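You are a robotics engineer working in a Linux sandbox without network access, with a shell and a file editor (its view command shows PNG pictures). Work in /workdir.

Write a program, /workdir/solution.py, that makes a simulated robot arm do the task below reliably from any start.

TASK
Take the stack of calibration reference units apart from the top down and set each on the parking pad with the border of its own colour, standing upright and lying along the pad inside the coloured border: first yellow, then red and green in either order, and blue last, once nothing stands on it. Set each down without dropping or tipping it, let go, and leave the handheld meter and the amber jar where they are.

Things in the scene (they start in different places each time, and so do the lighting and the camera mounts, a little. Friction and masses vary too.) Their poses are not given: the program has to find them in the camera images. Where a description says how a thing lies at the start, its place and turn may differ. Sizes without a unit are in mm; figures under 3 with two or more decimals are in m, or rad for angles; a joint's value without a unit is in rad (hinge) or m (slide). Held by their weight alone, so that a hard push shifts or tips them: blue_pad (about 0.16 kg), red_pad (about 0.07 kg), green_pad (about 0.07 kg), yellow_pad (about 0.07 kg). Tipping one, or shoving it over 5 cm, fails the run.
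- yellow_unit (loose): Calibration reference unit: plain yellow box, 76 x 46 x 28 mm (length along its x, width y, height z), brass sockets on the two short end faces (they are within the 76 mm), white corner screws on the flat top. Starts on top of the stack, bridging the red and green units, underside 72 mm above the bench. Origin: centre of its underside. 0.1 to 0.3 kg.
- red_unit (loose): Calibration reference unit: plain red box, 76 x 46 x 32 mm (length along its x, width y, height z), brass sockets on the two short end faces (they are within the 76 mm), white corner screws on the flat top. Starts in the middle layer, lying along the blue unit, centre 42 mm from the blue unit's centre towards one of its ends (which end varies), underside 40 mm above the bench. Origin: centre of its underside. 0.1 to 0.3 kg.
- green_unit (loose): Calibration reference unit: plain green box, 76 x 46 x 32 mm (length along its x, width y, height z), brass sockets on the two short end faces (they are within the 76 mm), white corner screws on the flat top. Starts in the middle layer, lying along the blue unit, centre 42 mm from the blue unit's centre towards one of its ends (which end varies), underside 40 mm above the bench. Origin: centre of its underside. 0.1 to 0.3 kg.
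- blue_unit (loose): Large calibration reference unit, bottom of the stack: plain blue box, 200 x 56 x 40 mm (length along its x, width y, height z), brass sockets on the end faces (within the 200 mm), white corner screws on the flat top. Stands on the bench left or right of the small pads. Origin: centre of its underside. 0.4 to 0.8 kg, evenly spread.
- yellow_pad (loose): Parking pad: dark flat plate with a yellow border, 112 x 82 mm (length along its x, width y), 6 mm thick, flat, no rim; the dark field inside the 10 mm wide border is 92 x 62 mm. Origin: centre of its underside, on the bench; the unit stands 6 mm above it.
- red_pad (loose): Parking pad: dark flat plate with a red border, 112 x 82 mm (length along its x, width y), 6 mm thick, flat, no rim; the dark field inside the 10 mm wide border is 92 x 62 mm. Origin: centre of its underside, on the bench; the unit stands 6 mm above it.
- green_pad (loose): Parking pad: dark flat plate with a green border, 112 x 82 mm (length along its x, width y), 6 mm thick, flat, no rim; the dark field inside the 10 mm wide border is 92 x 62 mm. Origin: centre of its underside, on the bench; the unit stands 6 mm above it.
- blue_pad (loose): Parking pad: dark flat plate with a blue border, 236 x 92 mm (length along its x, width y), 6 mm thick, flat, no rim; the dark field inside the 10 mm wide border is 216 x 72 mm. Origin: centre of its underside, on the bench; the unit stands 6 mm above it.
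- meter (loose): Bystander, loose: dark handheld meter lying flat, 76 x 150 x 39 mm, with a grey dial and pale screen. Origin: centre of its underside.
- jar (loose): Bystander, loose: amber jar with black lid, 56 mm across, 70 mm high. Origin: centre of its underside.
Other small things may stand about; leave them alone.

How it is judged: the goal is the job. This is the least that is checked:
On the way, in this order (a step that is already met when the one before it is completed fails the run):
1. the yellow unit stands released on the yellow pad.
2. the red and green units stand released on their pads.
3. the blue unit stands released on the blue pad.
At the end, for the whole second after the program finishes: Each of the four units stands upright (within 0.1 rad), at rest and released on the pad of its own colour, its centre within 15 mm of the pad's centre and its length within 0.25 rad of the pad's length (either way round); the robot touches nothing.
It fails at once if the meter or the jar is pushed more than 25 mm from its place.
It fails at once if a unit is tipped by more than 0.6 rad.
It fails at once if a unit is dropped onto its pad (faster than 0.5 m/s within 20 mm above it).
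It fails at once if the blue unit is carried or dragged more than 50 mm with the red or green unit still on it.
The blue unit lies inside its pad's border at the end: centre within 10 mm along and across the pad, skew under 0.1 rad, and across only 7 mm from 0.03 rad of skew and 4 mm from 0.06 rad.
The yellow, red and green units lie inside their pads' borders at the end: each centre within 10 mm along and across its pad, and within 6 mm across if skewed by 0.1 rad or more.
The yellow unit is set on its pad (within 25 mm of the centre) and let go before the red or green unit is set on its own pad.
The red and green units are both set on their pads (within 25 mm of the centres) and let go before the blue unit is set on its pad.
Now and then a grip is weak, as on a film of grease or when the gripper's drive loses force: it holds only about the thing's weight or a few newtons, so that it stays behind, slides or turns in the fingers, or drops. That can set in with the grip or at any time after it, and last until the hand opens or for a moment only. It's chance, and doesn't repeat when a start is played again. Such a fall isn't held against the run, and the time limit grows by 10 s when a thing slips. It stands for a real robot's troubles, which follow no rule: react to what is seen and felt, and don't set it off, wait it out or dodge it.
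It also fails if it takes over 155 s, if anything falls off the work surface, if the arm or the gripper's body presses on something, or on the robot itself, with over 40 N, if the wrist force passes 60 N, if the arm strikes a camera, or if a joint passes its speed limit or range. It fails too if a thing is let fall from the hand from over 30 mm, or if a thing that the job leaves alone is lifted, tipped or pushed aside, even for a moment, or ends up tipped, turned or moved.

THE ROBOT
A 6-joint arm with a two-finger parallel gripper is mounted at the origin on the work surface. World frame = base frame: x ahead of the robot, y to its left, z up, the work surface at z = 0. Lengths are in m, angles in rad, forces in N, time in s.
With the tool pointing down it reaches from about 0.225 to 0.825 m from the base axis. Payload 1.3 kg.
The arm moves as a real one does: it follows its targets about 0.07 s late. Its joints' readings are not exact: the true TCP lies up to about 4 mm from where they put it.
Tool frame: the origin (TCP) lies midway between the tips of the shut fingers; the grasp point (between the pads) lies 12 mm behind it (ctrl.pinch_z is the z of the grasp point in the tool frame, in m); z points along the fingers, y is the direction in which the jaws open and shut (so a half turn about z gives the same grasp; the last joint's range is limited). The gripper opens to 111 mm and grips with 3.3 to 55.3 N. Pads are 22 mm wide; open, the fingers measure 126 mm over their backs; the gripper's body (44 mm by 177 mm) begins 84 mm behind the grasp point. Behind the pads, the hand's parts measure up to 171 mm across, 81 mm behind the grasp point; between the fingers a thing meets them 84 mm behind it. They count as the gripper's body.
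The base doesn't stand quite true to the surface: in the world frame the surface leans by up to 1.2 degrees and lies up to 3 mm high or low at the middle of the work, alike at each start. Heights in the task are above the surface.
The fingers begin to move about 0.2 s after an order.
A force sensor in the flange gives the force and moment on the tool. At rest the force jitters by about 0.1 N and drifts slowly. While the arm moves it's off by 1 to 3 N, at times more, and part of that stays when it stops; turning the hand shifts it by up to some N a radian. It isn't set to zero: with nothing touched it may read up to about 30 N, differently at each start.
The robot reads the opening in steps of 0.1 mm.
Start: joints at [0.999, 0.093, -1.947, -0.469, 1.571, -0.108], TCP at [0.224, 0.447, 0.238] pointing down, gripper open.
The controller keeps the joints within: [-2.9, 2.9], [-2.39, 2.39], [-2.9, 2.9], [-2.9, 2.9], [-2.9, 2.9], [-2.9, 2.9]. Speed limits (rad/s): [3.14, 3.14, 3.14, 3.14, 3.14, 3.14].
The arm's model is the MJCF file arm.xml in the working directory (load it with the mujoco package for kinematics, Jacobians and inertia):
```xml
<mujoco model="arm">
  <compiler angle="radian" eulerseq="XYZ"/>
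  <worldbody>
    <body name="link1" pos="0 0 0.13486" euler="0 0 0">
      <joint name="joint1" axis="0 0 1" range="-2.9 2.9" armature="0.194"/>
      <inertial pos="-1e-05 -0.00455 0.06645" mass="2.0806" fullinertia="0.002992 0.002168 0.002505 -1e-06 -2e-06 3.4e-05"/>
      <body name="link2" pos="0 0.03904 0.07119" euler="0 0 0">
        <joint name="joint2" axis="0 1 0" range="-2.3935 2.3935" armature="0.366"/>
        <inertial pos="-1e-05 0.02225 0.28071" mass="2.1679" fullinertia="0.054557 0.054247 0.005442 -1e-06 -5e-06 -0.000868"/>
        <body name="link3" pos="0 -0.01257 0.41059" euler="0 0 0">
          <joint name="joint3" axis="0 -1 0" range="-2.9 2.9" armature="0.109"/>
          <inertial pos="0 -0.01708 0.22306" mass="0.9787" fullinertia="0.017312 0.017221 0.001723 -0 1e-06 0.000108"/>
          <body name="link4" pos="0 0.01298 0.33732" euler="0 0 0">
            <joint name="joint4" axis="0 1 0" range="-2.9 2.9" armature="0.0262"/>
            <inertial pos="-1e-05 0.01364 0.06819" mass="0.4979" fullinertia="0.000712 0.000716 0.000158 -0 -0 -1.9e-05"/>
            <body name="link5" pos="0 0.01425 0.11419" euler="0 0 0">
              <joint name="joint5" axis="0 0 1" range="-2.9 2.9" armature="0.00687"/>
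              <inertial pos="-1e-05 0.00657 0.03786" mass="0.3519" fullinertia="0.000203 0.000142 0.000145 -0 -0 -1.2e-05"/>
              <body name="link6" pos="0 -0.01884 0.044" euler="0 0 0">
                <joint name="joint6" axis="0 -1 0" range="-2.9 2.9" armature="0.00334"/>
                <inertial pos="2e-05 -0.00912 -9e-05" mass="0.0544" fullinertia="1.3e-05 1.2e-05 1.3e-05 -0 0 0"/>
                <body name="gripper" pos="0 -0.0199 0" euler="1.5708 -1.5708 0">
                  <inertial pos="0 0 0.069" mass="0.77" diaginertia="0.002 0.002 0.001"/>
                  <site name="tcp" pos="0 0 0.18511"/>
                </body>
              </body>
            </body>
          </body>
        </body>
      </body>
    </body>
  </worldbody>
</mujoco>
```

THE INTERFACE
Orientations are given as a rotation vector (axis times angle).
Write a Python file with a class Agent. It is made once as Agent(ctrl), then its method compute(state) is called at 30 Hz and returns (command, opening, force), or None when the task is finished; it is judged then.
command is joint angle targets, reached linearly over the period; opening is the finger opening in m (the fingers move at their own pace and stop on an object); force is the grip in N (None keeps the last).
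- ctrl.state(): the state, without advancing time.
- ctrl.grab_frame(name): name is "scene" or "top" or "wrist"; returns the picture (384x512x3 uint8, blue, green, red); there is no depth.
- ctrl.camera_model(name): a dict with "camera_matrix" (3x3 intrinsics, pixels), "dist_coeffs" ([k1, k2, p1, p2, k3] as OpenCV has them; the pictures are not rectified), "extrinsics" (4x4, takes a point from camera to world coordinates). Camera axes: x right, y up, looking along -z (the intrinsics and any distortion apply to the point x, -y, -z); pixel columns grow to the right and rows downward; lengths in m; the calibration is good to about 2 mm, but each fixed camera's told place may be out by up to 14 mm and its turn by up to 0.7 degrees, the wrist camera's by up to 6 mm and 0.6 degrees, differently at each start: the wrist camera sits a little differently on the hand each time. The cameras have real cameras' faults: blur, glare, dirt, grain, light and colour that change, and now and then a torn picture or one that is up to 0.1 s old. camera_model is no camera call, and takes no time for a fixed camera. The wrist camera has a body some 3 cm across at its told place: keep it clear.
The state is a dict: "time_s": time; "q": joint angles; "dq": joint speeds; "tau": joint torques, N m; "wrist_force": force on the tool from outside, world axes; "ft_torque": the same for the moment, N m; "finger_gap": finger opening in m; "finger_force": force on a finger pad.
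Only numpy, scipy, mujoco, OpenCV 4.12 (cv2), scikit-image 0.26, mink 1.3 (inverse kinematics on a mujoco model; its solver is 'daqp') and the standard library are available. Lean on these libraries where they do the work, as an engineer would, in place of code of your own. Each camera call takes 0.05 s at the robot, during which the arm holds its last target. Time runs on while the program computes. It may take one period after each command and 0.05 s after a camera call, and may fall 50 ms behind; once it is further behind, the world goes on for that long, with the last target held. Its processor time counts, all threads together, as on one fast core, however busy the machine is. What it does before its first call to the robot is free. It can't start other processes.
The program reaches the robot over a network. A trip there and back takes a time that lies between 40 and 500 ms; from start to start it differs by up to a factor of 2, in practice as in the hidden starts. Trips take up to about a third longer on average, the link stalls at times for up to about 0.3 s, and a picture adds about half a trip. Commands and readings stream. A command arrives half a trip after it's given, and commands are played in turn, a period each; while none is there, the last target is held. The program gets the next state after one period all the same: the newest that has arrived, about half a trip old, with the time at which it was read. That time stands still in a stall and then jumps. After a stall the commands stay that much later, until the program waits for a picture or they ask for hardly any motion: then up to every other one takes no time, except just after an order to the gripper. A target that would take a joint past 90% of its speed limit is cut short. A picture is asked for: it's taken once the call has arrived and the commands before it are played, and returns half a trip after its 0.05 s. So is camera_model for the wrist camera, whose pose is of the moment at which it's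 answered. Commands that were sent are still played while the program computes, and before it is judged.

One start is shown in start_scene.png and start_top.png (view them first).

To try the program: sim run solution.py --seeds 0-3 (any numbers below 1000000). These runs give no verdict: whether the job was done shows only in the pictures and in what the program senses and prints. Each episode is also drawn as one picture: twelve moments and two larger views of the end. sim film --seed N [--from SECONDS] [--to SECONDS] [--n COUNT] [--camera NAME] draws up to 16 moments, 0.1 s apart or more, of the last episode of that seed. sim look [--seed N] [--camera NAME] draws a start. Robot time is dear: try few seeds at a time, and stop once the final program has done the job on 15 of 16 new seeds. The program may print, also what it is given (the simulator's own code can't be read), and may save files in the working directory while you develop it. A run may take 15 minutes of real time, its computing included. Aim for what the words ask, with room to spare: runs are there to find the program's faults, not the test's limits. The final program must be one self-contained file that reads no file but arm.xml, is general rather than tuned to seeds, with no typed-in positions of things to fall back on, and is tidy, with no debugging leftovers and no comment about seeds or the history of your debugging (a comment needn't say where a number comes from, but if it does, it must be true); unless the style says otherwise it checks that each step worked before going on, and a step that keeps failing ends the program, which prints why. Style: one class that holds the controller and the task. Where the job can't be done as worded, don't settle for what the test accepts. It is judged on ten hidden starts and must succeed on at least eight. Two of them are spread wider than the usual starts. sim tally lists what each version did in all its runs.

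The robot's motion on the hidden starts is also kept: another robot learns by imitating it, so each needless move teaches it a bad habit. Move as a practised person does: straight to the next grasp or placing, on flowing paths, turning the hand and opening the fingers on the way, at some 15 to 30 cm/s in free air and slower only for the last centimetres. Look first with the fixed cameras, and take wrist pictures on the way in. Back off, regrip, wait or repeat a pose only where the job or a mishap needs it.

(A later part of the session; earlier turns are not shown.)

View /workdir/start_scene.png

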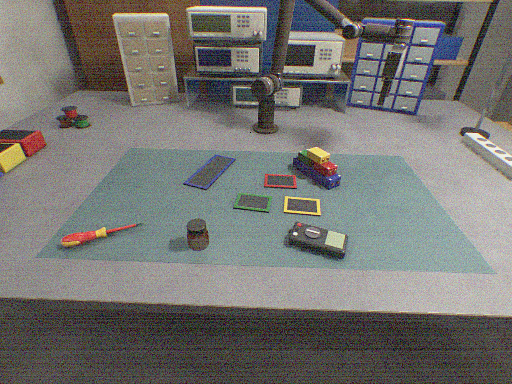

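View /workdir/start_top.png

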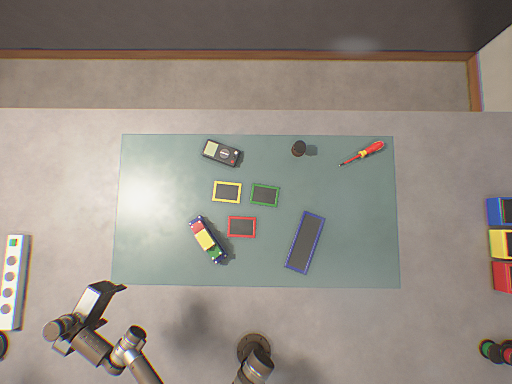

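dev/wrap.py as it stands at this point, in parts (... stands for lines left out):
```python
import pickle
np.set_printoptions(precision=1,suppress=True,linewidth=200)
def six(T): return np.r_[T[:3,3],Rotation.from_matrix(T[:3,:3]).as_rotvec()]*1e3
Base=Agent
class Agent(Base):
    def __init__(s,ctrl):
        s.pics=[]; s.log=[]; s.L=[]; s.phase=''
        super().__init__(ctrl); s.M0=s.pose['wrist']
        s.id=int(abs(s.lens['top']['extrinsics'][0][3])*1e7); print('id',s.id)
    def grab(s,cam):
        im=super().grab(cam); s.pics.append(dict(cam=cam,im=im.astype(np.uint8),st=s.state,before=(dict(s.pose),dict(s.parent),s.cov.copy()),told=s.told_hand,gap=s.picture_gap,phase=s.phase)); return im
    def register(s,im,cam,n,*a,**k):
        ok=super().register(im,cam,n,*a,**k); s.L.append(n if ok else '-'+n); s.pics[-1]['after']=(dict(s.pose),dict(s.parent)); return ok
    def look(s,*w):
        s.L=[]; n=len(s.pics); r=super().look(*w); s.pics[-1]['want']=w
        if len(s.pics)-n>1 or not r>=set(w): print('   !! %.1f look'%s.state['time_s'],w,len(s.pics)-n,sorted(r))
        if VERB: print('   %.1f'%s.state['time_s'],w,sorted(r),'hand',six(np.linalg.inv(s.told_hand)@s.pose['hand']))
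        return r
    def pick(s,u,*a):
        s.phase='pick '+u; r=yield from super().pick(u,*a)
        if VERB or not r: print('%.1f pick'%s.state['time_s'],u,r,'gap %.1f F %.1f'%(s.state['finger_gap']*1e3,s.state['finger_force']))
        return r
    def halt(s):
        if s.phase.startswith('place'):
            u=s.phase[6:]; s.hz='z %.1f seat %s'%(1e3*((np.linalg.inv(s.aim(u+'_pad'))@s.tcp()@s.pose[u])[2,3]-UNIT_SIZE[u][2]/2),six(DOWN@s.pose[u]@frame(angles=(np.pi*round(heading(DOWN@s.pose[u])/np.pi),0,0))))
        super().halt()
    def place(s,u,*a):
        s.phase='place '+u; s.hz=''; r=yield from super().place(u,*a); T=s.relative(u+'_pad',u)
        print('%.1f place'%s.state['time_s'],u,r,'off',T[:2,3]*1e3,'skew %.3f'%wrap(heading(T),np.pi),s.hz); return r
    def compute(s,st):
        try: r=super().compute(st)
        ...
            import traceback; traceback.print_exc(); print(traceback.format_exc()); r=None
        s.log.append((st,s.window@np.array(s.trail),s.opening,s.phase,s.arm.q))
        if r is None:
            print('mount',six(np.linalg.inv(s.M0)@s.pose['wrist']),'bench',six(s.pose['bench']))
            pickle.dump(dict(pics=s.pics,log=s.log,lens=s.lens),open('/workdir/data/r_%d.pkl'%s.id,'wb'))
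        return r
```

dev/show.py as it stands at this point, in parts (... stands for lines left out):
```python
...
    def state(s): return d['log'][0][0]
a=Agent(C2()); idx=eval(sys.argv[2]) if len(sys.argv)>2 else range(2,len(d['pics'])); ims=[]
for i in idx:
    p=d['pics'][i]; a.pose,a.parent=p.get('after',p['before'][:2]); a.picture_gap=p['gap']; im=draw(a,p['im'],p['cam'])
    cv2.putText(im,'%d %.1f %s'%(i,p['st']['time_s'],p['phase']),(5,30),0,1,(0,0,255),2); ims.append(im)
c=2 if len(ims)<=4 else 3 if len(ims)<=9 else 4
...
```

```bash
cd /workdir; cp solution.py dev/v1.py; cat > solution.py <<'E'
"""Take the stack of reference units apart and park each unit on its own pad.

Seeing: cameras, bench, hand, pads and units form a tree of frames with one joint
Gaussian uncertainty. The top camera finds the things; every later picture refines the
whole tree by matching the things' predicted outlines to colour edges (an iterated
Kalman update). The fingers are outlined too, which calibrates the wrist camera.

Moving: the task is a generator that lays down straight legs, one point per period.
A sliding window smooths them into flowing paths, and mink turns them into joint targets.
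"""
from collections import Counter, deque, namedtuple
from itertools import product

import cv2
import mink
import mujoco
import numpy as np
from scipy.spatial.transform import Rotation

# The things, in m. A unit's frame is at its centre, a pad's at the centre of its top face.
UNIT_SIZE = {"yellow": np.array([0.076, 0.046, 0.028]), "red": np.array([0.076, 0.046, 0.032]),
             "green": np.array([0.076, 0.046, 0.032]), "blue": np.array([0.200, 0.056, 0.040])}
PAD_SIZE = {"yellow_pad": (0.112, 0.082), "red_pad": (0.112, 0.082),
            "green_pad": (0.112, 0.082), "blue_pad": (0.236, 0.092)}
PAD_HEIGHT, BORDER = 0.006, 0.010
SOCKET = 0.003            # how far the brass sockets stand out of an end face
ROUNDING = 0.002          # radius of a unit's edges
SCREW_RADIUS, SCREW_INSET = 0.004, np.array([0.0058, 0.006, 0])
CORNERS = np.array(list(product((-1, 1), repeat=3)))

# Seeing
FRAMES = ["bench", "top", "hand", "wrist", "fingers", "stack", *PAD_SIZE, *UNIT_SIZE]
CELL = 0.004              # grid of the plan view in which things are first searched for
GRID = np.stack(np.meshgrid(np.arange(50, 220) * CELL, np.arange(-150, 150) * CELL, indexing="ij"), -1)
GAMMA = 2.2               # blur acts on linear light, so edges are located there
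FIT_ERROR = (0.0004, 0.0004, 0.001, 0.01, 0.01, 0.005)    # how far one fit may be off as a whole
SEAT_SPREAD = (0.004, 0.0005, 0.004, 0.005, 0.08, 0.005)  # the jaws fix only three of a unit's freedoms
Fit = namedtuple("Fit", "share count pose cov")           # share of count outline points that match

# Moving
RATE = 30
FREE_SPEED, VERTICAL_SPEED, WARY_SPEED, TOUCH_SPEED = 0.28, 0.16, 0.035, 0.01   # m/s
TURN_SPEED = 1.3          # rad/s
SMOOTHING = 17            # periods over which the legs of a path are blended
CLEAR_HEIGHT = 0.10       # hand and load travel this high: over the jar and the rest of the stack
TIP_CLEARANCE = 0.008     # fingertips stay this far above a unit's underside
FINGER_HALF_WIDTH = 0.011
JAW_SLACK = 0.026         # the jaws open this much wider than the unit
MAX_OPENING = 0.111
MAX_WRIST_TURN = 2.3      # rad from straight ahead
MAX_TRIES = 6             # per unit
DOWN = np.diag([1.0, -1.0, -1.0, 1.0])


def frame(position=(0, 0, 0), angles=(0, 0, 0)):
    """Homogeneous transform from a position and yaw, pitch, roll."""
    matrix = np.eye(4)
    matrix[:3, :3] = Rotation.from_euler("ZYX", angles).as_matrix()
    matrix[:3, 3] = position
    return matrix


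def as_point(matrix):
    """The inverse of frame, as one vector."""
    return np.r_[matrix[:3, 3], Rotation.from_matrix(matrix[:3, :3]).as_euler("ZYX")]


def nudge(twist):
    """Homogeneous transform from a small shift and a rotation vector."""
    matrix = np.eye(4)
    matrix[:3, :3] = cv2.Rodrigues(twist[3:])[0]
    matrix[:3, 3] = twist[:3]
    return matrix


def apply(matrix, points):
    return points @ matrix[:3, :3].T + matrix[:3, 3]


def raised(point, height):
    return point + (0, 0, height, 0, 0, 0)


def wrap(angle):
    return (angle + np.pi) % (2 * np.pi) - np.pi


def project(lens, points):
    """Pixels of points given in camera axes, and the pixels' derivatives by those points."""
    flip = np.array([1.0, -1.0, -1.0])
    pixels, jacobian = cv2.projectPoints(points.reshape(-1, 3) * flip, np.zeros(3), np.zeros(3),
                                         lens["camera_matrix"], lens["dist_coeffs"])
    return pixels.reshape(*points.shape[:-1], 2), jacobian[:, 3:6].reshape(-1, 2, 3) * flip


def sample(image, pixels):
    return cv2.remap(image, pixels.astype(np.float32), None, cv2.INTER_LINEAR, borderMode=cv2.BORDER_REPLICATE)


def tint(image, name):
    """How strongly each pixel shows the named thing's colour, whatever the brightness."""
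    b, g, r = cv2.split(image)
    brightness = (b + g + r) / 3 + 20
    if name == "fingers":
        return -np.log(brightness)
    if name.startswith("yellow"):
        excess = np.minimum(r, g) - b - 0.5 * np.abs(r - g)
    elif name.startswith("red"):
        excess = r - g - np.abs(g - b)
    elif name.startswith("green"):
        excess = g - np.maximum(r, b)
    else:
        excess = b - g - 0.5 * np.abs(g - r)
    return np.clip(excess / brightness, 0, 0.6)


def templates(length, width, hollow):
    """Zero-mean plan-view filters for a coloured rectangle or border, by heading."""
    reach = int(np.hypot(length, width) / 2 / CELL) + 5
    u, v = np.mgrid[-reach:reach + 1, -reach:reach + 1] * CELL
    bank = {}
    for yaw in np.linspace(0, np.pi, 36 if length > 0.15 else 18, endpoint=False):
        along, across = u * np.cos(yaw) + v * np.sin(yaw), v * np.cos(yaw) - u * np.sin(yaw)
        outside = np.maximum(abs(along) - length / 2, abs(across) - width / 2)
        if hollow:
            outside = np.maximum(outside, -outside - BORDER)
        colour = np.clip(0.5 - outside / CELL, 0, 1)
        rest = (outside > CELL / 2) & (outside < 3.5 * CELL)
        bank[yaw] = (colour / colour.sum() - rest / rest.sum()).astype(np.float32)
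    return bank


def body_half(unit):
    """Half sizes of a unit's coloured body."""
    return UNIT_SIZE[unit] / 2 - (SOCKET, 0, 0)


def edge_points(start, end, inside):
    """Outline rows along an edge: a point, the next point on, and a point on the coloured side."""
    length = np.linalg.norm(end - start)
    points = start + np.linspace(0.15, 0.85, int(np.clip(length / 0.005, 4, 16)))[:, None] * (end - start)
    return np.stack([points, points + (end - start) / length * 0.001, np.broadcast_to(inside, points.shape)], 1)


def unit_outline(half, eye, screws):
    """Silhouette of a rounded box seen from eye, and the rims of its screws if they face that way."""
    core, rows = half - ROUNDING, []
    for axis, first, second in product(range(3), (-1, 1), (-1, 1)):
        i, j = (axis + 1) % 3, (axis + 2) % 3
        if (first * eye[i] > half[i]) != (second * eye[j] > half[j]):
            middle, span = np.zeros(3), np.eye(3)[axis] * core[axis]
            middle[[i, j]] = first * core[i], second * core[j]
            outward = np.cross(span, eye - middle)
            middle += outward * np.sign(outward @ middle) * ROUNDING / np.linalg.norm(outward)
            rows.append(edge_points(middle - span, middle + span, np.zeros(3)))
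    if screws and eye[2] - half[2] > 0.3 * np.linalg.norm(eye):
        turns = np.arange(8) * np.pi / 4
        radial, tangent = (np.c_[np.cos(angles), np.sin(angles), 0 * angles] for angles in (turns, turns + np.pi / 2))
        for centre in CORNERS[CORNERS[:, 2] > 0] * (half - SCREW_INSET):
            rim = centre + SCREW_RADIUS * radial
            rows.append(np.stack([rim, rim + 0.001 * tangent, rim + 0.001 * radial], 1))
    return rows


def border_outline(length, width):
    """Outer and inner edges of a pad's border."""
    signs = np.array([[1, 1, 0], [-1, 1, 0], [-1, -1, 0], [1, -1, 0]])
    outer, middle, inner = (signs * (length / 2 - inset, width / 2 - inset, 0) for inset in (0, BORDER / 2, BORDER))
    return [edge_points(ring[i - 1], ring[i], (middle[i - 1] + middle[i]) / 2)
            for ring in (outer, inner) for i in range(4)]


def finger_outline(gap):
    """Edges of the fingers that the wrist camera sees against the bench, in the tool frame."""
    edges = np.array([[(11, 6, 0), (11, 2, 0)], [(11, 0, -1), (-11, 0, -1)],
                      [(-11, 0, -1), (-9.7, 0, -40)], [(7.3, 13, -60), (11, 6.3, 0)]]) / 1000
    inside = np.array([0, 0.003, -0.02])
    return [edge_points(*((point + (0, gap / 2, 0)) * (1, side, 1) for point in (start, end, inside)))
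            for side in (-1, 1) for start, end in edges]


def hand_boxes(least_gap, most_gap):
    """Centres and half sizes, in the tool frame, of boxes round both fingers and the gripper's body."""
    finger = np.array([0.013, (most_gap - least_gap) / 4 + 0.007, 0.048])
    return [*((np.array([0, side * ((least_gap + most_gap) / 4 + 0.006), -0.047]), finger) for side in (-1, 1)),
            (np.array([0, 0, -0.125]), np.array([0.022, 0.09, 0.03]))]


def crosses_box(eye, points, half):
    """Which lines from eye to points pass through a box centred on the origin."""
    rays = points - eye + 1e-12
    near, far = (-half - eye) / rays, (half - eye) / rays
    enter, leave = np.minimum(near, far).max(1), np.maximum(near, far).min(1)
    return (enter < leave) & (enter < 1) & (leave > 0)


def best_shift(colour, pixels, normals, spread):
    """The shift of an outline, plausible under the covariance spread, that lays it best on colour edges."""
    reach = int(min(35, 1.8 * np.sqrt(spread.diagonal().max())))
    shifts = 2 * np.mgrid[-reach:reach + 1, -reach:reach + 1].reshape(2, -1).T
    moved = pixels[::2] + shifts[:, None]
    contrast = sample(colour, moved - 2.5 * normals[::2]) - sample(colour, moved + 2.5 * normals[::2])
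    penalty = 0.002 * np.sum(shifts @ np.linalg.inv(spread) * shifts, 1)
    return shifts[np.argmax(np.clip(contrast, -0.25, 0.25).mean(1) - penalty)]


def find_edges(image, colour, pixels, normals, reach, span):
    """Along each normal, the pixel at which the thing's colour ends, and whether there is one."""
    steps = np.arange(-reach - span, reach + span + 0.1, 0.25)
    lines = pixels[:, None] + steps[:, None] * normals[:, None]
    half = round(span / 0.25)
    tints, light = sample(colour, lines), sample(image, lines) ** GAMMA
    fall = tints[:, :-2 * half] - tints[:, 2 * half:]
    change = np.linalg.norm(light[:, :-2 * half] - light[:, 2 * half:], axis=2)
    best = np.argmax(fall * change, axis=1)
    rows = np.arange(len(best))
    return lines[rows, best + half], (fall[rows, best] > 0.05) & (best > 0) & (best < fall.shape[1] - 1)


def overlap(corners, hull):
    """Intersection over union of the hull of some pixels with another convex polygon."""
    shape = cv2.convexHull(corners.astype(np.float32))
    common = cv2.intersectConvexConvex(shape, hull)[0]
    return common / (cv2.contourArea(shape) + cv2.contourArea(hull) - common)


class Agent:
    def __init__(self, ctrl):
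        cv2.setNumThreads(1)
        self.ctrl = ctrl
        model = mujoco.MjModel.from_xml_path("arm.xml")
        self.arm, self.probe = mink.Configuration(model), mink.Configuration(model)
        self.tcp_task = mink.FrameTask("tcp", "site", position_cost=1.0, orientation_cost=1.0)
        self.limits = [mink.ConfigurationLimit(model)]
        self.window = np.hanning(SMOOTHING + 2)[1:-1]
        self.window /= self.window.sum()
        self.banks = {pad: templates(*size, hollow=True) for pad, size in PAD_SIZE.items()}
        self.banks["yellow"] = templates(*UNIT_SIZE["yellow"][:2], hollow=False)
        # The ways a fallen unit may lie: flat, on its side or on end; level or leaning; at any heading.
        leans = [(0, 0)] + [lean for angle in (-0.7, -0.35, 0.35, 0.7) for lean in ((angle, 0), (0, angle))]
        self.lies = [(frame(angles=(yaw, *lean)) @ frame(angles=face), any(lean))
                     for yaw in np.arange(18) * np.pi / 18 for lean in leans
                     for face in ((0, 0, 0), (0, 0, np.pi / 2), (0, np.pi / 2, 0))]

        self.lens = {camera: ctrl.camera_model(camera) for camera in ("top", "wrist")}
        self.state = ctrl.state()
        self.told_hand = self.tcp()                           # by the joint readings, at the last wrist picture
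        self.picture_gaps = [self.state["finger_gap"]] * 2    # least and most that it may show
        self.pose, self.parent = {}, {}
        self.cov = np.zeros((6 * len(FRAMES),) * 2)
        self.define("bench", "world", np.eye(4), (0, 0, 0.003, 0.012, 0.012, 0))
        self.define("top", "world", self.lens["top"]["extrinsics"], (0.008,) * 3 + (0.007,) * 3)
        self.define("hand", "world", self.told_hand, np.zeros(6))
        self.define("wrist", "hand", np.linalg.inv(self.told_hand) @ self.lens["wrist"]["extrinsics"],
                    (0.003,) * 3 + (0.005,) * 3)
        self.define("fingers", "hand", np.eye(4), np.zeros(6))

        self.arm.update(self.state["q"])
        self.trail = deque([as_point(self.told_hand @ DOWN)] * SMOOTHING, maxlen=SMOOTHING)
        self.forces = deque(maxlen=2)
        self.opening, self.grip = MAX_OPENING, 25.0
        self.width = None     # of the unit, between the jaws
        self.source = None    # the unit's pose on the bench when it was last seen there
        self.rest = None      # how it is to lie on its pad
        self.done = set()
        self.script = self.run()

    def compute(self, state):
        self.state = state
        self.forces.append(state["wrist_force"][2])
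        try:
            next(self.script)
        except StopIteration:
            return None
        point = self.smoothed()
        self.tcp_task.set_target(mink.SE3.from_matrix(frame(point[:3], point[3:]) @ DOWN))
        for _ in range(2):
            step = mink.solve_ik(self.arm, [self.tcp_task], 1.0, "daqp", 1e-5, limits=self.limits)
            self.arm.integrate_inplace(step, 1.0)
        return self.arm.q, self.opening, self.grip

    # ---- The task ----

    def run(self):
        try:
            self.survey()
            yield from self.park_all()
            print("All four units stand inside the borders of their pads.")
        except RuntimeError as reason:
            print(f"Giving up: {reason}.")
        if self.trail[-1][2] < CLEAR_HEIGHT:
            yield from self.rise(CLEAR_HEIGHT)
            yield from self.settle()

    def park_all(self):
        """Park the units from the top down; one that is knocked off its pad gets another turn."""
        tries = Counter()
        while len(self.done) < len(UNIT_SIZE):
            unit = next(name for name in UNIT_SIZE if name not in self.done)
            while unit not in self.done:
                tries[unit] += 1
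                trouble = (yield from self.pick(unit, tries[unit] > 1)) or (yield from self.place(unit))
                if not trouble:
                    self.done.add(unit)
                elif tries[unit] >= MAX_TRIES:
                    raise RuntimeError(f"the {unit} unit {trouble}, on try {tries[unit]}")
                else:
                    print(f"The {unit} unit {trouble}; looking for it again.")
                    yield from self.recover(unit)

    def pick(self, unit, wary):
        """Look at the unit on the way in and grip it. Returns what went wrong, if anything."""
        self.grip = 45.0 if unit == "blue" else 25.0
        grasp = self.plan_grasp(unit)
        yield from self.rise(CLEAR_HEIGHT)
        for _ in range(3):
            hand = self.aim(unit) @ grasp
            standoff = max(UNIT_SIZE[unit][2] + 0.035, (CLEAR_HEIGHT - hand[2, 3]) / hand[2, 2])
            hover = self.waypoint(hand @ frame((0, 0, standoff)))
            self.opening = self.width + JAW_SLACK
            yield from self.move(hover, FREE_SPEED)
            yield from self.settle()
            self.loosen(unit, (0.002, 0.002, 0, 0, 0, 0.02))
            if not self.look(unit):
                return "is not to be seen where it was"
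            grasp = self.plan_grasp(unit)
            target = self.waypoint(self.aim(unit) @ grasp)
            if abs(target[3:] - hover[3:]).max() < 0.4:
                break
        else:
            return "looks different from every side"

        self.source = self.relative("bench", unit)
        unloaded = self.state["wrist_force"][2]
        above = self.waypoint(self.aim(unit) @ grasp @ frame((0, 0, UNIT_SIZE[unit][2] + 0.008)))
        for leg in (self.move(above, VERTICAL_SPEED), self.move(target, WARY_SPEED if wary else 0.11), self.wait(9)):
            if not (yield from self.unless(lambda: min(self.forces) > unloaded + 8, leg)):
                self.halt()
                return "could not be reached, as the fingers met something"
        self.opening = 0.0
        yield from self.unless(lambda: self.state["finger_force"] > 0.6 * self.grip, self.wait(RATE * 3 // 2))
        if self.empty() or self.weak():
            return "was not gripped firmly"
        seat = np.linalg.inv(frame(target[:3], target[3:]) @ DOWN) @ self.aim(unit)
        self.define(unit, "hand", seat, SEAT_SPREAD)

        if not (yield from self.unless(self.weak, self.rise(target[2] + max(0.05, CLEAR_HEIGHT - target[2])))):
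            yield from self.settle()
            yield from self.touch_down(target, np.inf, unloaded)
            return "was not held firmly enough to be lifted"
        return None

    def plan_grasp(self, unit):
        """The hand's pose in the unit's frame; also sets the width to grip and how to lay the unit down.

        The jaws close across the unit, or over its ends if a fall leaves no other way. A unit
        that has tumbled is turned about the jaws' axis by up to a quarter turn, half of which
        the hand leans for picking it up and half for setting it down.
        """
        size, pose, options = UNIT_SIZE[unit], self.relative("bench", unit), []
        for width, across in ((size[1], np.eye(4)), (size[0], frame(angles=(np.pi / 2, 0, 0)))):
            vertical = (pose @ across)[2, :3]
            if width + JAW_SLACK > MAX_OPENING or abs(vertical[1]) > 0.6:
                continue
            tumble = np.arctan2(vertical[0], vertical[2])
            left = np.sign(tumble) * np.pi / 2 if abs(tumble) > 2.2 else 0.0
            lean = abs(tumble - left) / 2
            depth = max(0, size[2] / 2 - TIP_CLEARANCE - FINGER_HALF_WIDTH * np.sin(lean))
            grasp = across @ frame(angles=(0, (tumble + left) / 2, 0)) @ frame((0, 0, -depth))
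            rest = across @ frame(angles=(0, -left, 0)) @ across.T
            cost = (self.clashes(unit, pose @ grasp @ DOWN, width) + 2 * abs(vertical[1])
                    + 5 * width + abs(rest[2, 0]))
            options.append((cost, grasp, width, rest))
        if not options:
            raise RuntimeError(f"the {unit} unit lies on its side and is too long to be righted")
        _, grasp, self.width, self.rest = min(options, key=lambda option: option[0])
        return grasp

    def clashes(self, unit, hand, width):
        """How many of the other units the opened fingers would run into."""
        gap = width + JAW_SLACK
        tips = np.array(list(product((-FINGER_HALF_WIDTH, FINGER_HALF_WIDTH), (-gap / 2 - 0.008, gap / 2 + 0.008), (0,))))
        count = 0
        for other in UNIT_SIZE.keys() - {unit}:
            into = self.relative(other, "bench") @ hand
            count += crosses_box(apply(into, tips - (0, 0, 0.09)), apply(into, tips), UNIT_SIZE[other] / 2).any()
        return count

    def place(self, unit):
        """Carry the unit to its pad, look, set it down and check it. Returns what went wrong, if anything."""
        pad, size = unit + "_pad", UNIT_SIZE[unit]
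        # The long unit hides its pad from straight above, and from close by when it stands on it.
        long_unit = unit == "blue"

        def landing():
            resting = self.aim(pad) @ frame((0, 0, abs(self.rest[2, :3]) @ size / 2))
            return self.waypoint(resting, self.rest @ np.linalg.inv(self.pose[unit]) @ DOWN)

        hover = raised(landing(), CLEAR_HEIGHT - PAD_HEIGHT)
        if long_unit:
            way = hover[:2] - self.trail[-1][:2]
            hover[:2] -= way * min(1, 0.11 / np.linalg.norm(way))
        for leg in (self.move(hover, FREE_SPEED), self.settle()):
            if not (yield from self.unless(self.empty, leg)):
                return "slipped out of the fingers"
        self.loosen(pad, (0.001, 0.001, 0, 0, 0, 0.005))
        sure = self.look(unit, pad)

        target = landing()
        unloaded = self.state["wrist_force"][2]
        if (yield from self.unless(self.empty, self.move(raised(target, 0.06), 0.2))):
            yield from self.touch_down(target, 0.007 if sure else 0.03, unloaded)
        if self.empty():
            return "slipped out of the fingers"
        self.source = np.linalg.inv(self.aim("bench")) @ frame(target[:3], target[3:]) @ DOWN @ self.pose[unit]
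        self.define(unit, "bench", self.source, (0.003, 0.003, 0.0005, 0.003, 0.003, 0.03))
        self.opening = self.width + JAW_SLACK
        yield from self.wait(10)
        if long_unit:
            yield from self.rise(CLEAR_HEIGHT + 0.02)
            yield from self.settle()
        if not (self.look(pad, unit) and self.parked(unit)):
            return "does not stand inside its pad's border yet"
        return None

    def touch_down(self, target, slow_from, unloaded):
        """Lower the held unit until the wrist feels it stand, or it is gone."""
        start = min(slow_from, self.trail[-1][2] - target[2])
        for height, speed in ((start, VERTICAL_SPEED), (-0.001, WARY_SPEED), (-0.015, TOUCH_SPEED)):
            leg = self.move(raised(target, height), speed)
            if not (yield from self.unless(lambda: self.empty() or min(self.forces) > unloaded + 3.5, leg)):
                break
        self.halt()

    def recover(self, unit):
        """Let go, and find the unit again from above, along with whatever it may have knocked."""
        spot = self.tcp()[:3, 3]
        if self.parent[unit] == "hand":
            self.define(unit, "bench", self.source, (0.005, 0.005, 0.001, 0.01, 0.01, 0.1))
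        self.opening = self.width + JAW_SLACK
        yield from self.wait(10)
        yield from self.rise(CLEAR_HEIGHT)
        self.opening = MAX_OPENING
        for height in (0.18, 0.32):
            yield from self.move(np.r_[spot[:2], height, self.trail[-1][3], 0, 0], FREE_SPEED)
            yield from self.settle()
            if self.look(unit):
                break
        else:
            raise RuntimeError(f"the {unit} unit cannot be found")
        near = [name for name in (*PAD_SIZE, *UNIT_SIZE)
                if name != unit and np.linalg.norm(self.relative(unit, name)[:3, 3]) < 0.15]
        for name in near:
            self.loosen(name, (0.005, 0.005, 0, 0, 0, 0.06))
        self.look(*near, pictures=1)
        self.done = {name for name in self.done | {unit} if self.parked(name)}

    def empty(self):
        return abs(self.state["finger_gap"] - self.width) > 0.007

    def weak(self):
        return self.state["finger_force"] < 0.5 * self.grip

    def parked(self, unit):
        """Whether the unit stands upright on its pad with all its corners inside the border."""
        pad = unit + "_pad"
        corners = apply(self.relative(pad, unit), CORNERS[CORNERS[:, 2] < 0] * UNIT_SIZE[unit] / 2)
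        return (abs(corners) < (*(np.array(PAD_SIZE[pad]) / 2 - BORDER - 0.001), 0.008)).all()

    # ---- Moving: a point is (x, y, z, yaw, pitch, roll) of the hand, with its z axis reversed ----

    def tcp(self):
        self.probe.update(self.state["q"])
        return self.probe.get_transform_frame_to_world("tcp", "site").as_matrix()

    def smoothed(self):
        return self.window @ np.array(self.trail)

    def waypoint(self, goal, offset=np.eye(4)):
        """The point for goal @ offset, with goal either way round, whichever turns the wrist less."""
        options = []
        for half_turn in (0, np.pi):
            point = as_point(goal @ frame(angles=(half_turn, 0, 0)) @ offset)
            bearing = np.arctan2(point[1], point[0])
            twist = wrap(point[3] - bearing)
            point[3] = bearing + twist
            options.append((abs(point[3] - self.trail[-1][3]) + 50 * max(0, abs(twist) - MAX_WRIST_TURN), point))
        return min(options, key=lambda option: option[0])[1]

    def move(self, goal, speed):
        start = self.trail[-1]
        duration = max(np.linalg.norm(goal[:3] - start[:3]) / speed, abs(goal[3:] - start[3:]).max() / TURN_SPEED)
        for point in np.linspace(start, goal, round(duration * RATE) + 2)[1:]:
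            self.trail.append(point)
            yield

    def rise(self, height):
        if height > self.trail[-1][2]:
            yield from self.move(np.r_[self.trail[-1][:2], height, self.trail[-1][3:]], VERTICAL_SPEED)

    def wait(self, periods):
        for _ in range(periods):
            self.trail.append(self.trail[-1])
            yield

    def settle(self):
        yield from self.wait(SMOOTHING)

    def halt(self):
        """Stop on a contact, at the height at which it was felt."""
        point = self.smoothed()
        point[2] = max(point[2], min(self.tcp()[2, 3], point[2] + 0.01))
        self.trail.extend([point] * SMOOTHING)

    @staticmethod
    def unless(alarm, motion):
        """Run a motion until the alarm is raised. True if it ran to its end."""
        for _ in motion:
            yield
            if alarm():
                return False
        return True

    # ---- The tree of frames ----

    @staticmethod
    def block(name):
        start = 6 * FRAMES.index(name)
        return slice(start, start + 6)

    def define(self, name, parent, pose, spread):
        """Start a frame afresh; spread holds standard deviations along and about its parent's axes."""
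        self.pose[name], self.parent[name] = pose, parent
        self.cov[self.block(name), :] = self.cov[:, self.block(name)] = 0
        self.loosen(name, spread)

    def loosen(self, name, spread):
        root = np.kron(np.eye(2), self.pose[name][:3, :3].T) * spread
        self.cov[self.block(name), self.block(name)] += root @ root.T

    def chain(self, name):
        return [] if name == "world" else self.chain(self.parent[name]) + [name]

    def world(self, name):
        return np.eye(4) if name == "world" else self.world(self.parent[name]) @ self.pose[name]

    def relative(self, base, name):
        return np.linalg.inv(self.world(base)) @ self.world(name)

    def aim(self, name):
        """A frame's pose in the terms of the joint readings, as of the last wrist picture."""
        return self.told_hand @ self.relative("hand", name)

    # ---- Seeing ----

    def survey(self):
        """Find the pads and the stack with the top camera, and the fingers with the wrist camera."""
        for _ in range(4):
            image = self.grab("top")
            if self.find_layout(image) and all(self.register(image, "top", name) for name in (*PAD_SIZE, "yellow")):
                break
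        else:
            raise RuntimeError("the top camera does not show the stack and all four pads")
        for unit in ("red", "green", "blue"):
            self.register(image, "top", unit)
        if not any(self.register(self.grab("wrist"), "wrist", "fingers") for _ in range(2)):
            print("The fingers are hard to see: starting with the wrist camera's told mount.")

    def grab(self, camera):
        gap_before = self.state["finger_gap"]
        image = self.ctrl.grab_frame(camera).astype(np.float32)
        self.state = self.ctrl.state()
        if camera == "wrist":
            self.told_hand, self.picture_gaps = self.tcp(), sorted([gap_before, self.state["finger_gap"]])
            self.define("hand", "world", self.told_hand, (0.002,) * 3 + (0.004,) * 3)
        return cv2.GaussianBlur(image, (0, 0), 0.6 if camera == "top" else 0.9)

    def look(self, *wanted, pictures=2):
        """Refine the wanted things, and the pads in view, from a wrist picture. True if all wanted are seen."""
        for _ in range(pictures):
            image = self.grab("wrist")
            if all([self.register(image, "wrist", name, self.guesses(image, name)) for name in wanted]):
                for pad in PAD_SIZE:
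                    if pad not in wanted:
                        self.register(image, "wrist", pad)
                return True
        return False

    def plan_view(self, image, height):
        """The top picture resampled on GRID, for things at one height above the bench."""
        coarse = cv2.resize(GRID, None, fx=0.2, fy=0.2)
        points = np.dstack([coarse, np.full(coarse.shape[:2], height)])
        pixels, _ = project(self.lens["top"], apply(self.relative("top", "bench"), points))
        return sample(image, cv2.resize(pixels, GRID.shape[1::-1]))

    def find_layout(self, image):
        """First guesses for the pads and the stack, by template matching in plan views."""
        low, high = self.plan_view(image, PAD_HEIGHT), self.plan_view(image, 0.1)
        found = {}
        for name, bank in self.banks.items():
            colour = tint(high if name == "yellow" else low, name)
            peaks = {yaw: cv2.minMaxLoc(cv2.filter2D(colour, -1, kernel, borderType=cv2.BORDER_CONSTANT))
                     for yaw, kernel in bank.items()}
            yaw = max(peaks, key=lambda angle: peaks[angle][1])
            _, score, _, (column, row) = peaks[yaw]
            if score < 0.06:
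                return False
            found[name] = frame((*GRID[row, column], 0), (yaw, 0, 0))
        for pad in PAD_SIZE:
            self.define(pad, "bench", found[pad] @ frame((0, 0, PAD_HEIGHT)), (0.04, 0.04, 0.0002, 0.001, 0.001, 0.2))
        self.define("stack", "bench", found["yellow"], (0.04, 0.04, 0, 0, 0, 0.2))

        # The red and green units show beyond the ends of the yellow one.
        patch = np.array(list(product((0.05, 0.06, 0.07), (-0.012, 0, 0.012), (0.072,))))
        votes = {}
        for end in (-1, 1):
            pixels, _ = project(self.lens["top"], apply(self.relative("top", "stack"), patch * (end, 1, 1)))
            colours = sample(image, pixels[None])
            votes[end] = (tint(colours, "red") - tint(colours, "green")).mean()
        red_along = 0.042 * max(votes, key=votes.get)
        layers = {"blue": (0, 0), "red": (red_along, 0.04), "green": (-red_along, 0.04), "yellow": (0, 0.072)}
        for unit, (along, underside) in layers.items():
            self.define(unit, "stack", frame((along, 0, underside + UNIT_SIZE[unit][2] / 2)),
                        (0.003, 0.003, 0.0003, 0.002, 0.002, 0.05))
        return True

    def guesses(self, image, name):
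        """Other poses, each with its spread, for a thing that is not where it was expected."""
        pose = self.pose[name]
        if name in PAD_SIZE:
            for yaw in (0, -0.2, 0.2):
                yield pose @ frame(angles=(yaw, 0, 0)), (0.015, 0.015, 0.0002, 0.001, 0.001, 0.1)
        elif self.parent[name] == "hand":
            pivot = frame((0, 0, self.ctrl.pinch_z))
            for slide, turn in product((0, 0.007, 0.014), (0, -0.25, 0.25, -0.5, 0.5, -0.8, 0.8)):
                yield pivot @ frame((0, 0, slide), (0, turn, 0)) @ np.linalg.inv(pivot) @ pose, SEAT_SPREAD
        else:
            into_parent = self.relative(self.parent[name], "bench")
            for lie, spread in self.fallen_poses(image, name):
                for turned_over in (0, np.pi):
                    yield into_parent @ lie @ frame(angles=(0, 0, turned_over)), spread

    def fallen_poses(self, image, unit):
        """The poses on the bench, with their spreads, whose silhouettes best match blobs of the unit's colour."""
        lens, camera = self.lens["wrist"], self.relative("bench", "wrist")
        colour = cv2.GaussianBlur(tint(image, unit), (0, 0), 1.5)
        side = int(1.6 * BORDER * lens["camera_matrix"][0, 0] / camera[2, 3])
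        mask = cv2.morphologyEx(np.uint8(colour > 0.4 * colour.max()), cv2.MORPH_OPEN,
                                cv2.getStructuringElement(cv2.MORPH_ELLIPSE, (side, side)))
        blobs = sorted(cv2.findContours(mask, cv2.RETR_EXTERNAL, cv2.CHAIN_APPROX_SIMPLE)[0], key=cv2.contourArea)
        corners = np.array([apply(lie, CORNERS * body_half(unit)) for lie, _ in self.lies])
        ranked = []
        for blob, support in product(blobs[-3:], (PAD_HEIGHT / 2, 0.04, 0.072)):
            hull = cv2.convexHull(blob).astype(np.float32)
            moments = cv2.moments(hull)
            middle = np.array([[[moments["m10"], moments["m01"]]]]) / max(moments["m00"], 1)
            x, y = cv2.undistortPoints(middle, lens["camera_matrix"], lens["dist_coeffs"]).ravel()
            ray = camera[:3, :3] @ (x, -y, -1)
            centres = camera[:3, 3] + np.outer((support + corners[..., 2].max(1) - camera[2, 3]) / ray[2], ray)
            pixels, _ = project(lens, apply(np.linalg.inv(camera), corners + centres[:, None]))
            for (lie, leaning), centre, shape in zip(self.lies, centres, pixels):
                ranked.append((overlap(shape, hull) - 0.04 * leaning - 0.3 * support, lie, centre, leaning))
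        ranked.sort(key=lambda entry: -entry[0])
        return [(frame(centre) @ lie, (0.008, 0.008, 0.008, 0.15, 0.15, 0.15) if leaning
                 else (0.008, 0.008, 0.003, 0.06, 0.06, 0.15)) for _, lie, centre, leaning in ranked[:10]]

    def outline(self, camera, name):
        """Points on the visible outline of a thing, in its own frame, and their outward picture normals."""
        view = self.relative(camera, name)
        if name in UNIT_SIZE:
            rows = unit_outline(body_half(name), np.linalg.inv(view)[:3, 3], screws=camera == "wrist")
        else:
            rows = finger_outline(self.picture_gaps[1]) if name == "fingers" else border_outline(*PAD_SIZE[name])
        rows = np.concatenate(rows)
        seen = apply(view, rows)
        pixels, _ = project(self.lens[camera], seen)
        normals = (pixels[:, 1] - pixels[:, 0])[:, ::-1] * (1, -1)
        normals *= np.sign(np.sum(normals * (pixels[:, 0] - pixels[:, 2]), 1))[:, None]
        normals /= np.linalg.norm(normals, axis=1)[:, None] + 1e-12
        depth = -seen[:, 0, 2]
        keep = (depth > 0.05) & (np.linalg.norm(seen[:, 0, :2], axis=1) < depth)
        keep &= ((pixels[:, 0] > 6) & (pixels[:, 0] < (505, 377))).all(1)
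        if name != "fingers" and keep.any():
            keep &= ~self.obscured(camera, name, seen[:, 0], rows[:, 2].any(1))
        return rows[keep, 0], normals[keep]

    def obscured(self, camera, name, points, inland):
        """Which of a thing's points, given in camera axes, are hidden or blend into its own pad's border.

        Points marked inland lie within the thing's silhouette, where the background doesn't matter.
        """
        boxes = [(self.relative(unit, camera), body_half(unit) + (0.003, 0.002, -0.001))
                 for unit in UNIT_SIZE if unit != name]
        if camera == "wrist":
            boxes += [(frame(-centre) @ self.pose["wrist"], half) for centre, half in hand_boxes(*self.picture_gaps)]
        hidden = np.any([crosses_box(into[:3, 3], apply(into, points), half) for into, half in boxes], axis=0)
        if name in UNIT_SIZE:
            into = self.relative(name + "_pad", camera)
            rays = points @ into[:3, :3].T
            behind = into[:2, 3] - rays[:, :2] * into[2, 3] / rays[:, 2:]
            outside = (abs(behind) - np.array(PAD_SIZE[name + "_pad"]) / 2).max(1)
            hidden |= ~inland & (abs(outside + BORDER / 2) < BORDER / 2 + 0.002)
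        return hidden

    def linearise(self, camera, name, points):
        """Pixels of a thing's points, and their derivatives by every frame's twist."""
        seen = apply(self.relative(camera, name), points)
        pixels, by_point = project(self.lens[camera], seen)
        jacobian = np.zeros((len(points), 2, len(self.cov)))
        thing_side = set(self.chain(name))
        for link in thing_side ^ set(self.chain(camera)):
            pose = self.relative(camera, link)
            by_turn = np.cross((seen - pose[:3, 3])[:, None], by_point)
            both = np.concatenate([by_point @ pose[:3, :3], by_turn @ pose[:3, :3]], axis=2)
            jacobian[:, :, self.block(link)] = both if link in thing_side else -both
        return pixels, jacobian

    def fit(self, image, colour, camera, name):
        """Match a thing's outline to a picture, moving all frames as their uncertainty allows."""
        prior, twist = dict(self.pose), np.zeros(len(self.cov))
        noise, span, reaches = (1.2, 1.0, (3, 2, 2)) if camera == "top" else (1.5, 1.5, (6, 4, 3))
        for step, reach in enumerate(reaches):
            points, normals = self.outline(camera, name)
            if len(points) < 12:
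                return Fit(0, 0, None, None)
            pixels, jacobian = self.linearise(camera, name, points)
            shift = 0
            if camera == "wrist" and step == 0:
                mean = jacobian.mean(0)
                shift = best_shift(colour, pixels, normals, mean @ self.cov @ mean.T + 4 * np.eye(2))
            edges, found = find_edges(image, colour, pixels + shift, normals, reach, span)
            rows = np.einsum("ni,nij->nj", normals, jacobian)[found]
            gaps = np.sum((edges - pixels) * normals, 1)[found] + rows @ twist
            # The points share some of their error: in pose, and in how wide the colour spreads.
            shared = np.c_[rows[:, self.block(name)] * FIT_ERROR, np.full(len(gaps), 0.4)]
            cross, misfit = rows @ self.cov, np.zeros(len(gaps))
            for _ in range(3):
                variance = noise ** 2 * (1 + misfit ** 2)
                weight = np.linalg.inv(cross @ rows.T + shared @ shared.T + np.diag(variance))
                misfit = variance * (weight @ gaps)
            twist = cross.T @ weight @ gaps
            self.pose = {link: pose @ nudge(twist[self.block(link)]) for link, pose in prior.items()}
        cov = self.cov - cross.T @ weight @ cross
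        return Fit(np.mean(found) * np.sum(abs(misfit) < 1.5) / max(1, len(misfit)), len(points), self.pose,
                   (cov + cov.T) / 2)

    def register(self, image, camera, name, guesses=()):
        """Update the frames from a thing's outline, trying guesses if it fits poorly. False if nothing fits."""
        def merit(fit):
            upright = name in UNIT_SIZE and fit.pose[name][2, 2] > 0.7
            return (fit.share - 0.6) * fit.count + 5 * upright

        colour, pose, cov = tint(image, name), self.pose, self.cov
        fits = [self.fit(image, colour, camera, name)]
        if fits[0].share < 0.75:
            self.pose = pose
            for guess, spread in list(guesses):
                self.pose, self.cov = dict(pose), cov.copy()
                self.define(name, self.parent[name], guess, spread)
                fits.append(self.fit(image, colour, camera, name))
        fits = [fit for fit in fits if fit.share > (0.5 if fit is fits[0] else 0.7)]
        _, _, self.pose, self.cov = max(fits, key=merit, default=Fit(0, 0, pose, cov))
        return bool(fits)
E
python3 - <<'E'
s=open('/workdir/dev/wrap.py').read()
a=s.index("    def grab"); b=s.index("    def pick")
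s=s[:a]+'''    def grab(s,cam):
        im=super().grab(cam); s.pics.append(dict(cam=cam,im=im.astype(np.uint8),st=s.state,before=(dict(s.pose),dict(s.parent),s.cov.copy()),told=s.told_hand,gap=s.picture_gaps,phase=s.phase)); return im
    def fit(s,*a):
        f=super().fit(*a); s.F.append(f); return f
    def register(s,im,cam,n,*a,**k):
        s.F=[]; ok=super().register(im,cam,n,*a,**k); f=[f for f in s.F if f.pose is s.pose] or s.F
        if s.F[0].count or len(s.F)>1: s.L.append('%s%s:%.2f/%d%s'%('' if ok else '-',n,f[0].share,f[0].count,'*%.2f'%s.F[0].share if len(s.F)>1 else ''))
        s.pics[-1]['after']=(dict(s.pose),dict(s.parent)); return ok
    def survey(s):
        super().survey()
        if VERB or len(s.pics)>2: print(*s.L)
    def look(s,*w,**k):
        s.L=[]; n=len(s.pics); r=super().look(*w,**k); s.pics[-1]['want']=w
        if VERB or len(s.pics)-n>1 or not r or '*' in ''.join(s.L): print('   #%d %.1f'%(n,s.state['time_s']),r,*s.L,'hand',six(np.linalg.inv(s.told_hand)@s.pose['hand']))
        return r
    def recover(s,u):
        s.phase='recover '+u; print('   t=%.1f'%s.state['time_s'],'tcp',s.tcp()[:3,3]*1e3); yield from super().recover(u); print('   found',u,s.relative('bench',u)[:3,3]*1e3,'up',s.relative('bench',u)[2,:3]*10,s.done)
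'''+s[b:]
s=s.replace("VERB or not r: print('%.1f pick'","VERB or r: print('%.1f pick'").replace("wrap(heading(T),np.pi)","(wrap(2*heading(T))/2)").replace("Base=Agent","Base=Agent\ndef heading(m): return np.arctan2(m[1,0],m[0,0])")
s=s.replace("s.phase='pick '+u; r=yield from super().pick(u,*a)","s.phase='pick '+u; s.hz=''; r=yield from super().pick(u,*a)")
s=s.replace("print('mount'","F=[(l[0]['time_s'],l[3]) for l in s.log if l[2]==0 and l[3].startswith('place') and l[0]['finger_force']<12]\n            if F: print('weak',len(F),F[0],F[-1])\n            print('mount'")
open('/workdir/dev/wrap.py','w').write(s)
E
sed -i "s/a.picture_gap=/a.picture_gaps=/" dev/show.py; bash dev/go.sh 0-2 1
```

```text
seed 0: ran (36.93 s, 0.74 s of it while the program computed)
  peaks (forces smoothed over 0.04 s; joint_speed as a share of its limit): {'wrist_N': 11.58, 'joint_speed': 0.35}
  printed:
    id 4783217
    yellow_pad:1.00/120 red_pad:1.00/120 green_pad:1.00/120 blue_pad:1.00/124 yellow:0.92/50 red:0.74/31 green:0.90/29 blue:0.67/52 fingers:0.98/54
       #2 3.7 True yellow:0.91/82 yellow_pad:1.00/120 red_pad:0.97/39 green_pad:1.00/64 hand [-0.1  0.4  0.6 -2.4 -0.9  3.8]
    5.5 pick yellow None gap 45.9 F 25.0
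       #3 6.7 True yellow:0.94/63 yellow_pad:1.00/62 red_pad:1.00/14 green_pad:0.77/22 hand [ 1.9  0.7  0.  -1.2  0.3 -0.6]
       #4 8.8 True yellow_pad:0.93/43 yellow:0.84/61 hand [ 1.1  1.  -0.2 -0.4 -0.1  0.1]
    8.8 place yellow None off [ 1.3 -0.2] skew 0.009 z 0.7 seat [-4.   0.1  5.   0.3  0.8 -0.2]
       #5 10.6 True red:0.90/84 yellow_pad:1.00/66 hand [-0.  -0.7  0.3 -1.1  1.3  0.5]
    12.4 pick red None gap 45.9 F 25.0
       #6 14.2 True red:0.91/65 red_pad:1.00/62 yellow_pad:0.91/35 green_pad:1.00/114 blue_pad:0.75/20 hand [-1.  -0.2  0.4 -1.3 -0.5  2. ]
       #7 16.2 True red_pad:1.00/43 red:0.74/69*0.74 yellow_pad:0.93/27 green_pad:1.00/23 hand [ 1.2  0.2  1.2 -0.4  0.6  1.3]
    16.2 place red None off [ 3.3 -1.4] skew -0.002 z 1.2 seat [-1.7  0.   7.1 -0.2  2.6  0.2]
       #8 18.5 True green:0.81/84 yellow_pad:1.00/93 red_pad:0.95/44 green_pad:1.00/73 hand [ 1.8 -1.4 -0.3 -2.1  0.3 -1.7]
    20.4 pick green None gap 45.9 F 25.0
       #9 21.9 True green:0.82/60 green_pad:1.00/59 red_pad:0.95/88 blue_pad:1.00/36 hand [ 2.6 -0.1  0.7 -1.5  1.8  0.9]
       #10 24.4 True green_pad:1.00/47 green:0.66/68*0.66 red_pad:1.00/64 hand [ 1.   0.4  0.2 -0.5  0.5 -0.1]
    24.4 place green None off [ 0.2 -1.8] skew 0.002 z -0.2 seat [ 0.6  0.1  8.  -0.1  0.1 -1.2]
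       #11 26.9 True blue:0.89/84 yellow_pad:0.98/83 red_pad:1.00/17 green_pad:1.00/33 hand [ 0.8 -1.8  1.2 -0.7  0.1  0.2]
    29.3 pick blue None gap 55.7 F 45.0
       #12 31.3 True blue:0.95/37 blue_pad:1.00/63 -yellow_pad:0.36/28 red_pad:0.65/48 green_pad:0.55/42 hand [-1.1 -0.4  1.2 -0.7 -0.8  2.1]
       #13 35.6 True blue_pad:1.00/79 blue:0.81/68 red_pad:0.75/60 green_pad:0.67/92 hand [ 0.  -0.3  0.7 -1.6 -0.2  0.7]
    35.6 place blue None off [4.9 0.5] skew 0.001 z -1.4 seat [  1.2  -0.1   9.8   0.2 -14.6  -0.3]
    All four units stand inside the borders of their pads.
    mount [-1.6  3.9 -2.  -0.3 -7.5 -9.9] bench [ 0.  -0.   5.6  5.5 12.1  0.1]
seed 1: ran (41.48 s, 0.71 s of it while the program computed)
  peaks (forces smoothed over 0.04 s; joint_speed as a share of its limit): {'wrist_N': 12.94, 'joint_speed': 0.55}
  printed:
    id 4511336
    yellow_pad:1.00/120 red_pad:1.00/120 green_pad:1.00/120 blue_pad:1.00/124 yellow:1.00/50 red:0.79/33 green:0.80/30 blue:0.90/52 fingers:0.96/54
       #2 4.6 True yellow:0.96/82 green_pad:1.00/80 hand [ 0.8 -0.4 -0.1 -0.6  0.6  0.6]
    6.5 pick yellow None gap 45.9 F 25.0
       #3 8.7 True yellow:0.89/57 yellow_pad:1.00/53 red_pad:1.00/71 green_pad:1.00/14 hand [ 1.1 -0.3  1.1 -1.2  1.1  2.1]
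       #4 10.9 True yellow_pad:0.98/49 yellow:0.79/67 hand [-0.3  0.8  0.6 -0.5 -0.1  0. ]
    10.9 place yellow None off [-0.8 -3. ] skew 0.003 z -0.3 seat [ 3.5  0.2  7.6  0.2 -6.9  1.4]
       #5 13.7 True red:0.92/84 green_pad:1.00/15 hand [-2.8 -0.9 -0.5  0.8 -1.3  0.9]
    15.6 pick red None gap 45.9 F 25.0
       #6 17.9 True red:0.90/59 red_pad:1.00/54 yellow_pad:1.00/51 green_pad:0.67/18 hand [ 2.3  0.3  1.4  0.6  2.2 -0.6]
       #7 20.0 True red_pad:1.00/47 red:0.79/67 hand [-0.5  0.5  1.3 -0.2 -0.7  0.2]
    20.0 place red None off [-2.8 -1.5] skew -0.004 z 0.5 seat [-1.6  0.1 10.1  0.5 -9.4  1.5]
       #8 22.5 True green:0.80/84 green_pad:1.00/88 hand [-2.4 -1.3 -1.4  1.7 -1.2  0.6]
    24.5 pick green None gap 45.9 F 25.0
       #9 26.0 True green:0.86/59 green_pad:1.00/53 yellow_pad:1.00/48 hand [ 2.2 -0.6  0.9 -0.2  0.3 -0.4]
       #10 28.5 True green_pad:1.00/45 green:0.79/58*0.74 yellow_pad:0.97/29 hand [ 0.8  3.1  1.2 -0.4 -0.5 -0.1]
    28.5 place green None off [-0.9 -4.2] skew 0.001 z -1.2 seat [-1.5  0.1 10.6  0.3 -5.5  0.7]
       #11 30.9 True blue:0.93/84 green_pad:1.00/37 hand [-2.3  6.4 -0.4 -4.4  1.2  6.1]
    33.3 pick blue None gap 55.7 F 45.0
       #12 35.8 True blue:0.98/42 blue_pad:0.98/113 yellow_pad:1.00/91 red_pad:0.97/33 hand [-3.9 -2.4  2.4  7.2 -3.   0.4]
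       #13 40.0 True blue_pad:0.97/78 blue:0.91/68 yellow_pad:1.00/29 red_pad:0.93/30 hand [-0.7  1.6  1.5  0.5  0.8  1. ]
    40.0 place blue None off [-6.   3.1] skew -0.005 z -1.4 seat [-1.5  0.  13.  -0.  -4.3 -1.4]
    All four units stand inside the borders of their pads.
    mount [ 5.9  2.7 -2.1  1.8  3.1 -7.4] bench [ 0.  -0.   2.8  2.3 10.1  0. ]
seed 2: ran (40.95 s, 0.34 s of it while the program computed)
  peaks (forces smoothed over 0.04 s; joint_speed as a share of its limit): {'wrist_N': 10.91, 'joint_speed': 0.39}
  printed:
    id 4697771
    yellow_pad:1.00/120 red_pad:1.00/120 green_pad:1.00/120 blue_pad:1.00/124 yellow:0.94/50 red:0.81/31 green:0.68/38 blue:0.75/51 fingers:1.00/54
       #2 3.0 True yellow:0.89/82 hand [-0.   0.6 -0.1 -0.1  0.3  0.2]
    4.7 pick yellow None gap 45.9 F 24.9
       #3 6.8 True yellow:0.81/59 yellow_pad:1.00/68 red_pad:1.00/89 hand [-0.9  0.4  0.6 -1.2 -1.   0.6]
       #4 9.0 True yellow_pad:1.00/43 yellow:0.80/59 red_pad:0.95/38 hand [-0.4  0.6  0.3 -1.2 -0.9  1. ]
    9.0 place yellow None off [ 1.4 -1.8] skew -0.010 z -0.5 seat [ -3.    0.    7.1  -0.  -15.3  -1.2]
       #5 11.5 True red:0.93/84 hand [ 1.2  0.4 -0.8 -0.2  0.2  0.2]
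    13.4 pick red None gap 45.9 F 25.0
       #6 15.4 True red:0.92/59 red_pad:1.00/60 yellow_pad:1.00/93 green_pad:0.89/47 hand [ 0.  -0.8  0.2 -0.7  0.2  0.9]
       #7 17.9 True red_pad:1.00/46 red:0.94/67 yellow_pad:0.96/71 hand [-0.4  0.6  0.1 -1.3 -0.5 -0.1]
    17.9 place red None off [ 0.8 -2.8] skew -0.001 z -1.0 seat [ 0.2  0.1  8.7  0.  -9.  -0.8]
       #8 20.5 True green:0.85/84 yellow_pad:1.00/24 hand [ 3.3 -0.3  0.2 -0.1  1.8 -0. ]
    22.4 pick green None gap 45.9 F 25.0
       #9 24.6 True green:0.88/65 green_pad:1.00/65 yellow_pad:1.00/30 red_pad:1.00/35 blue_pad:1.00/31 hand [-2.  -0.6  0.8  0.4 -1.7  2.1]
       #10 27.0 True green_pad:1.00/47 green:0.88/69 hand [-0.6  0.4  1.3  0.1 -0.4  0.4]
    27.0 place green None off [ 2.5 -0.6] skew -0.001 z -0.8 seat [ 3.   0.1  7.4 -0.3 -5.5 -1.1]
       #11 30.0 True blue:0.88/84 hand [ 1.   0.8 -0.8 -0.4  0.5  0.7]
    32.5 pick blue None gap 55.7 F 45.0
       #12 35.4 True blue:1.00/42 blue_pad:1.00/49 yellow_pad:1.00/32 red_pad:1.00/42 green_pad:1.00/20 hand [-0.1  3.1  0.2 -2.6  1.6 -0.3]
       #13 39.5 True blue_pad:0.95/78 blue:0.93/84 green_pad:0.64/22 hand [ 0.5 -0.5 -0.   1.5  0.2 -0.7]
    39.5 place blue None off [-4.3 -3.5] skew -0.002 z -1.5 seat [  1.6   0.1  12.4  -0.1 -10.5   0.1]
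    All four units stand inside the borders of their pads.
    mount [-0.4  4.2  0.6  1.5 -3.6 -0.6] bench [ 0.  -0.   2.9  2.4  7.5  0. ]
seed 0 drawn, picture: /workdir/pics/film_10_0.png
seed 1 drawn, picture: /workdir/pics/film_10_1.png
seed 2 drawn, picture: /workdir/pics/film_10_2.png
3 run
```

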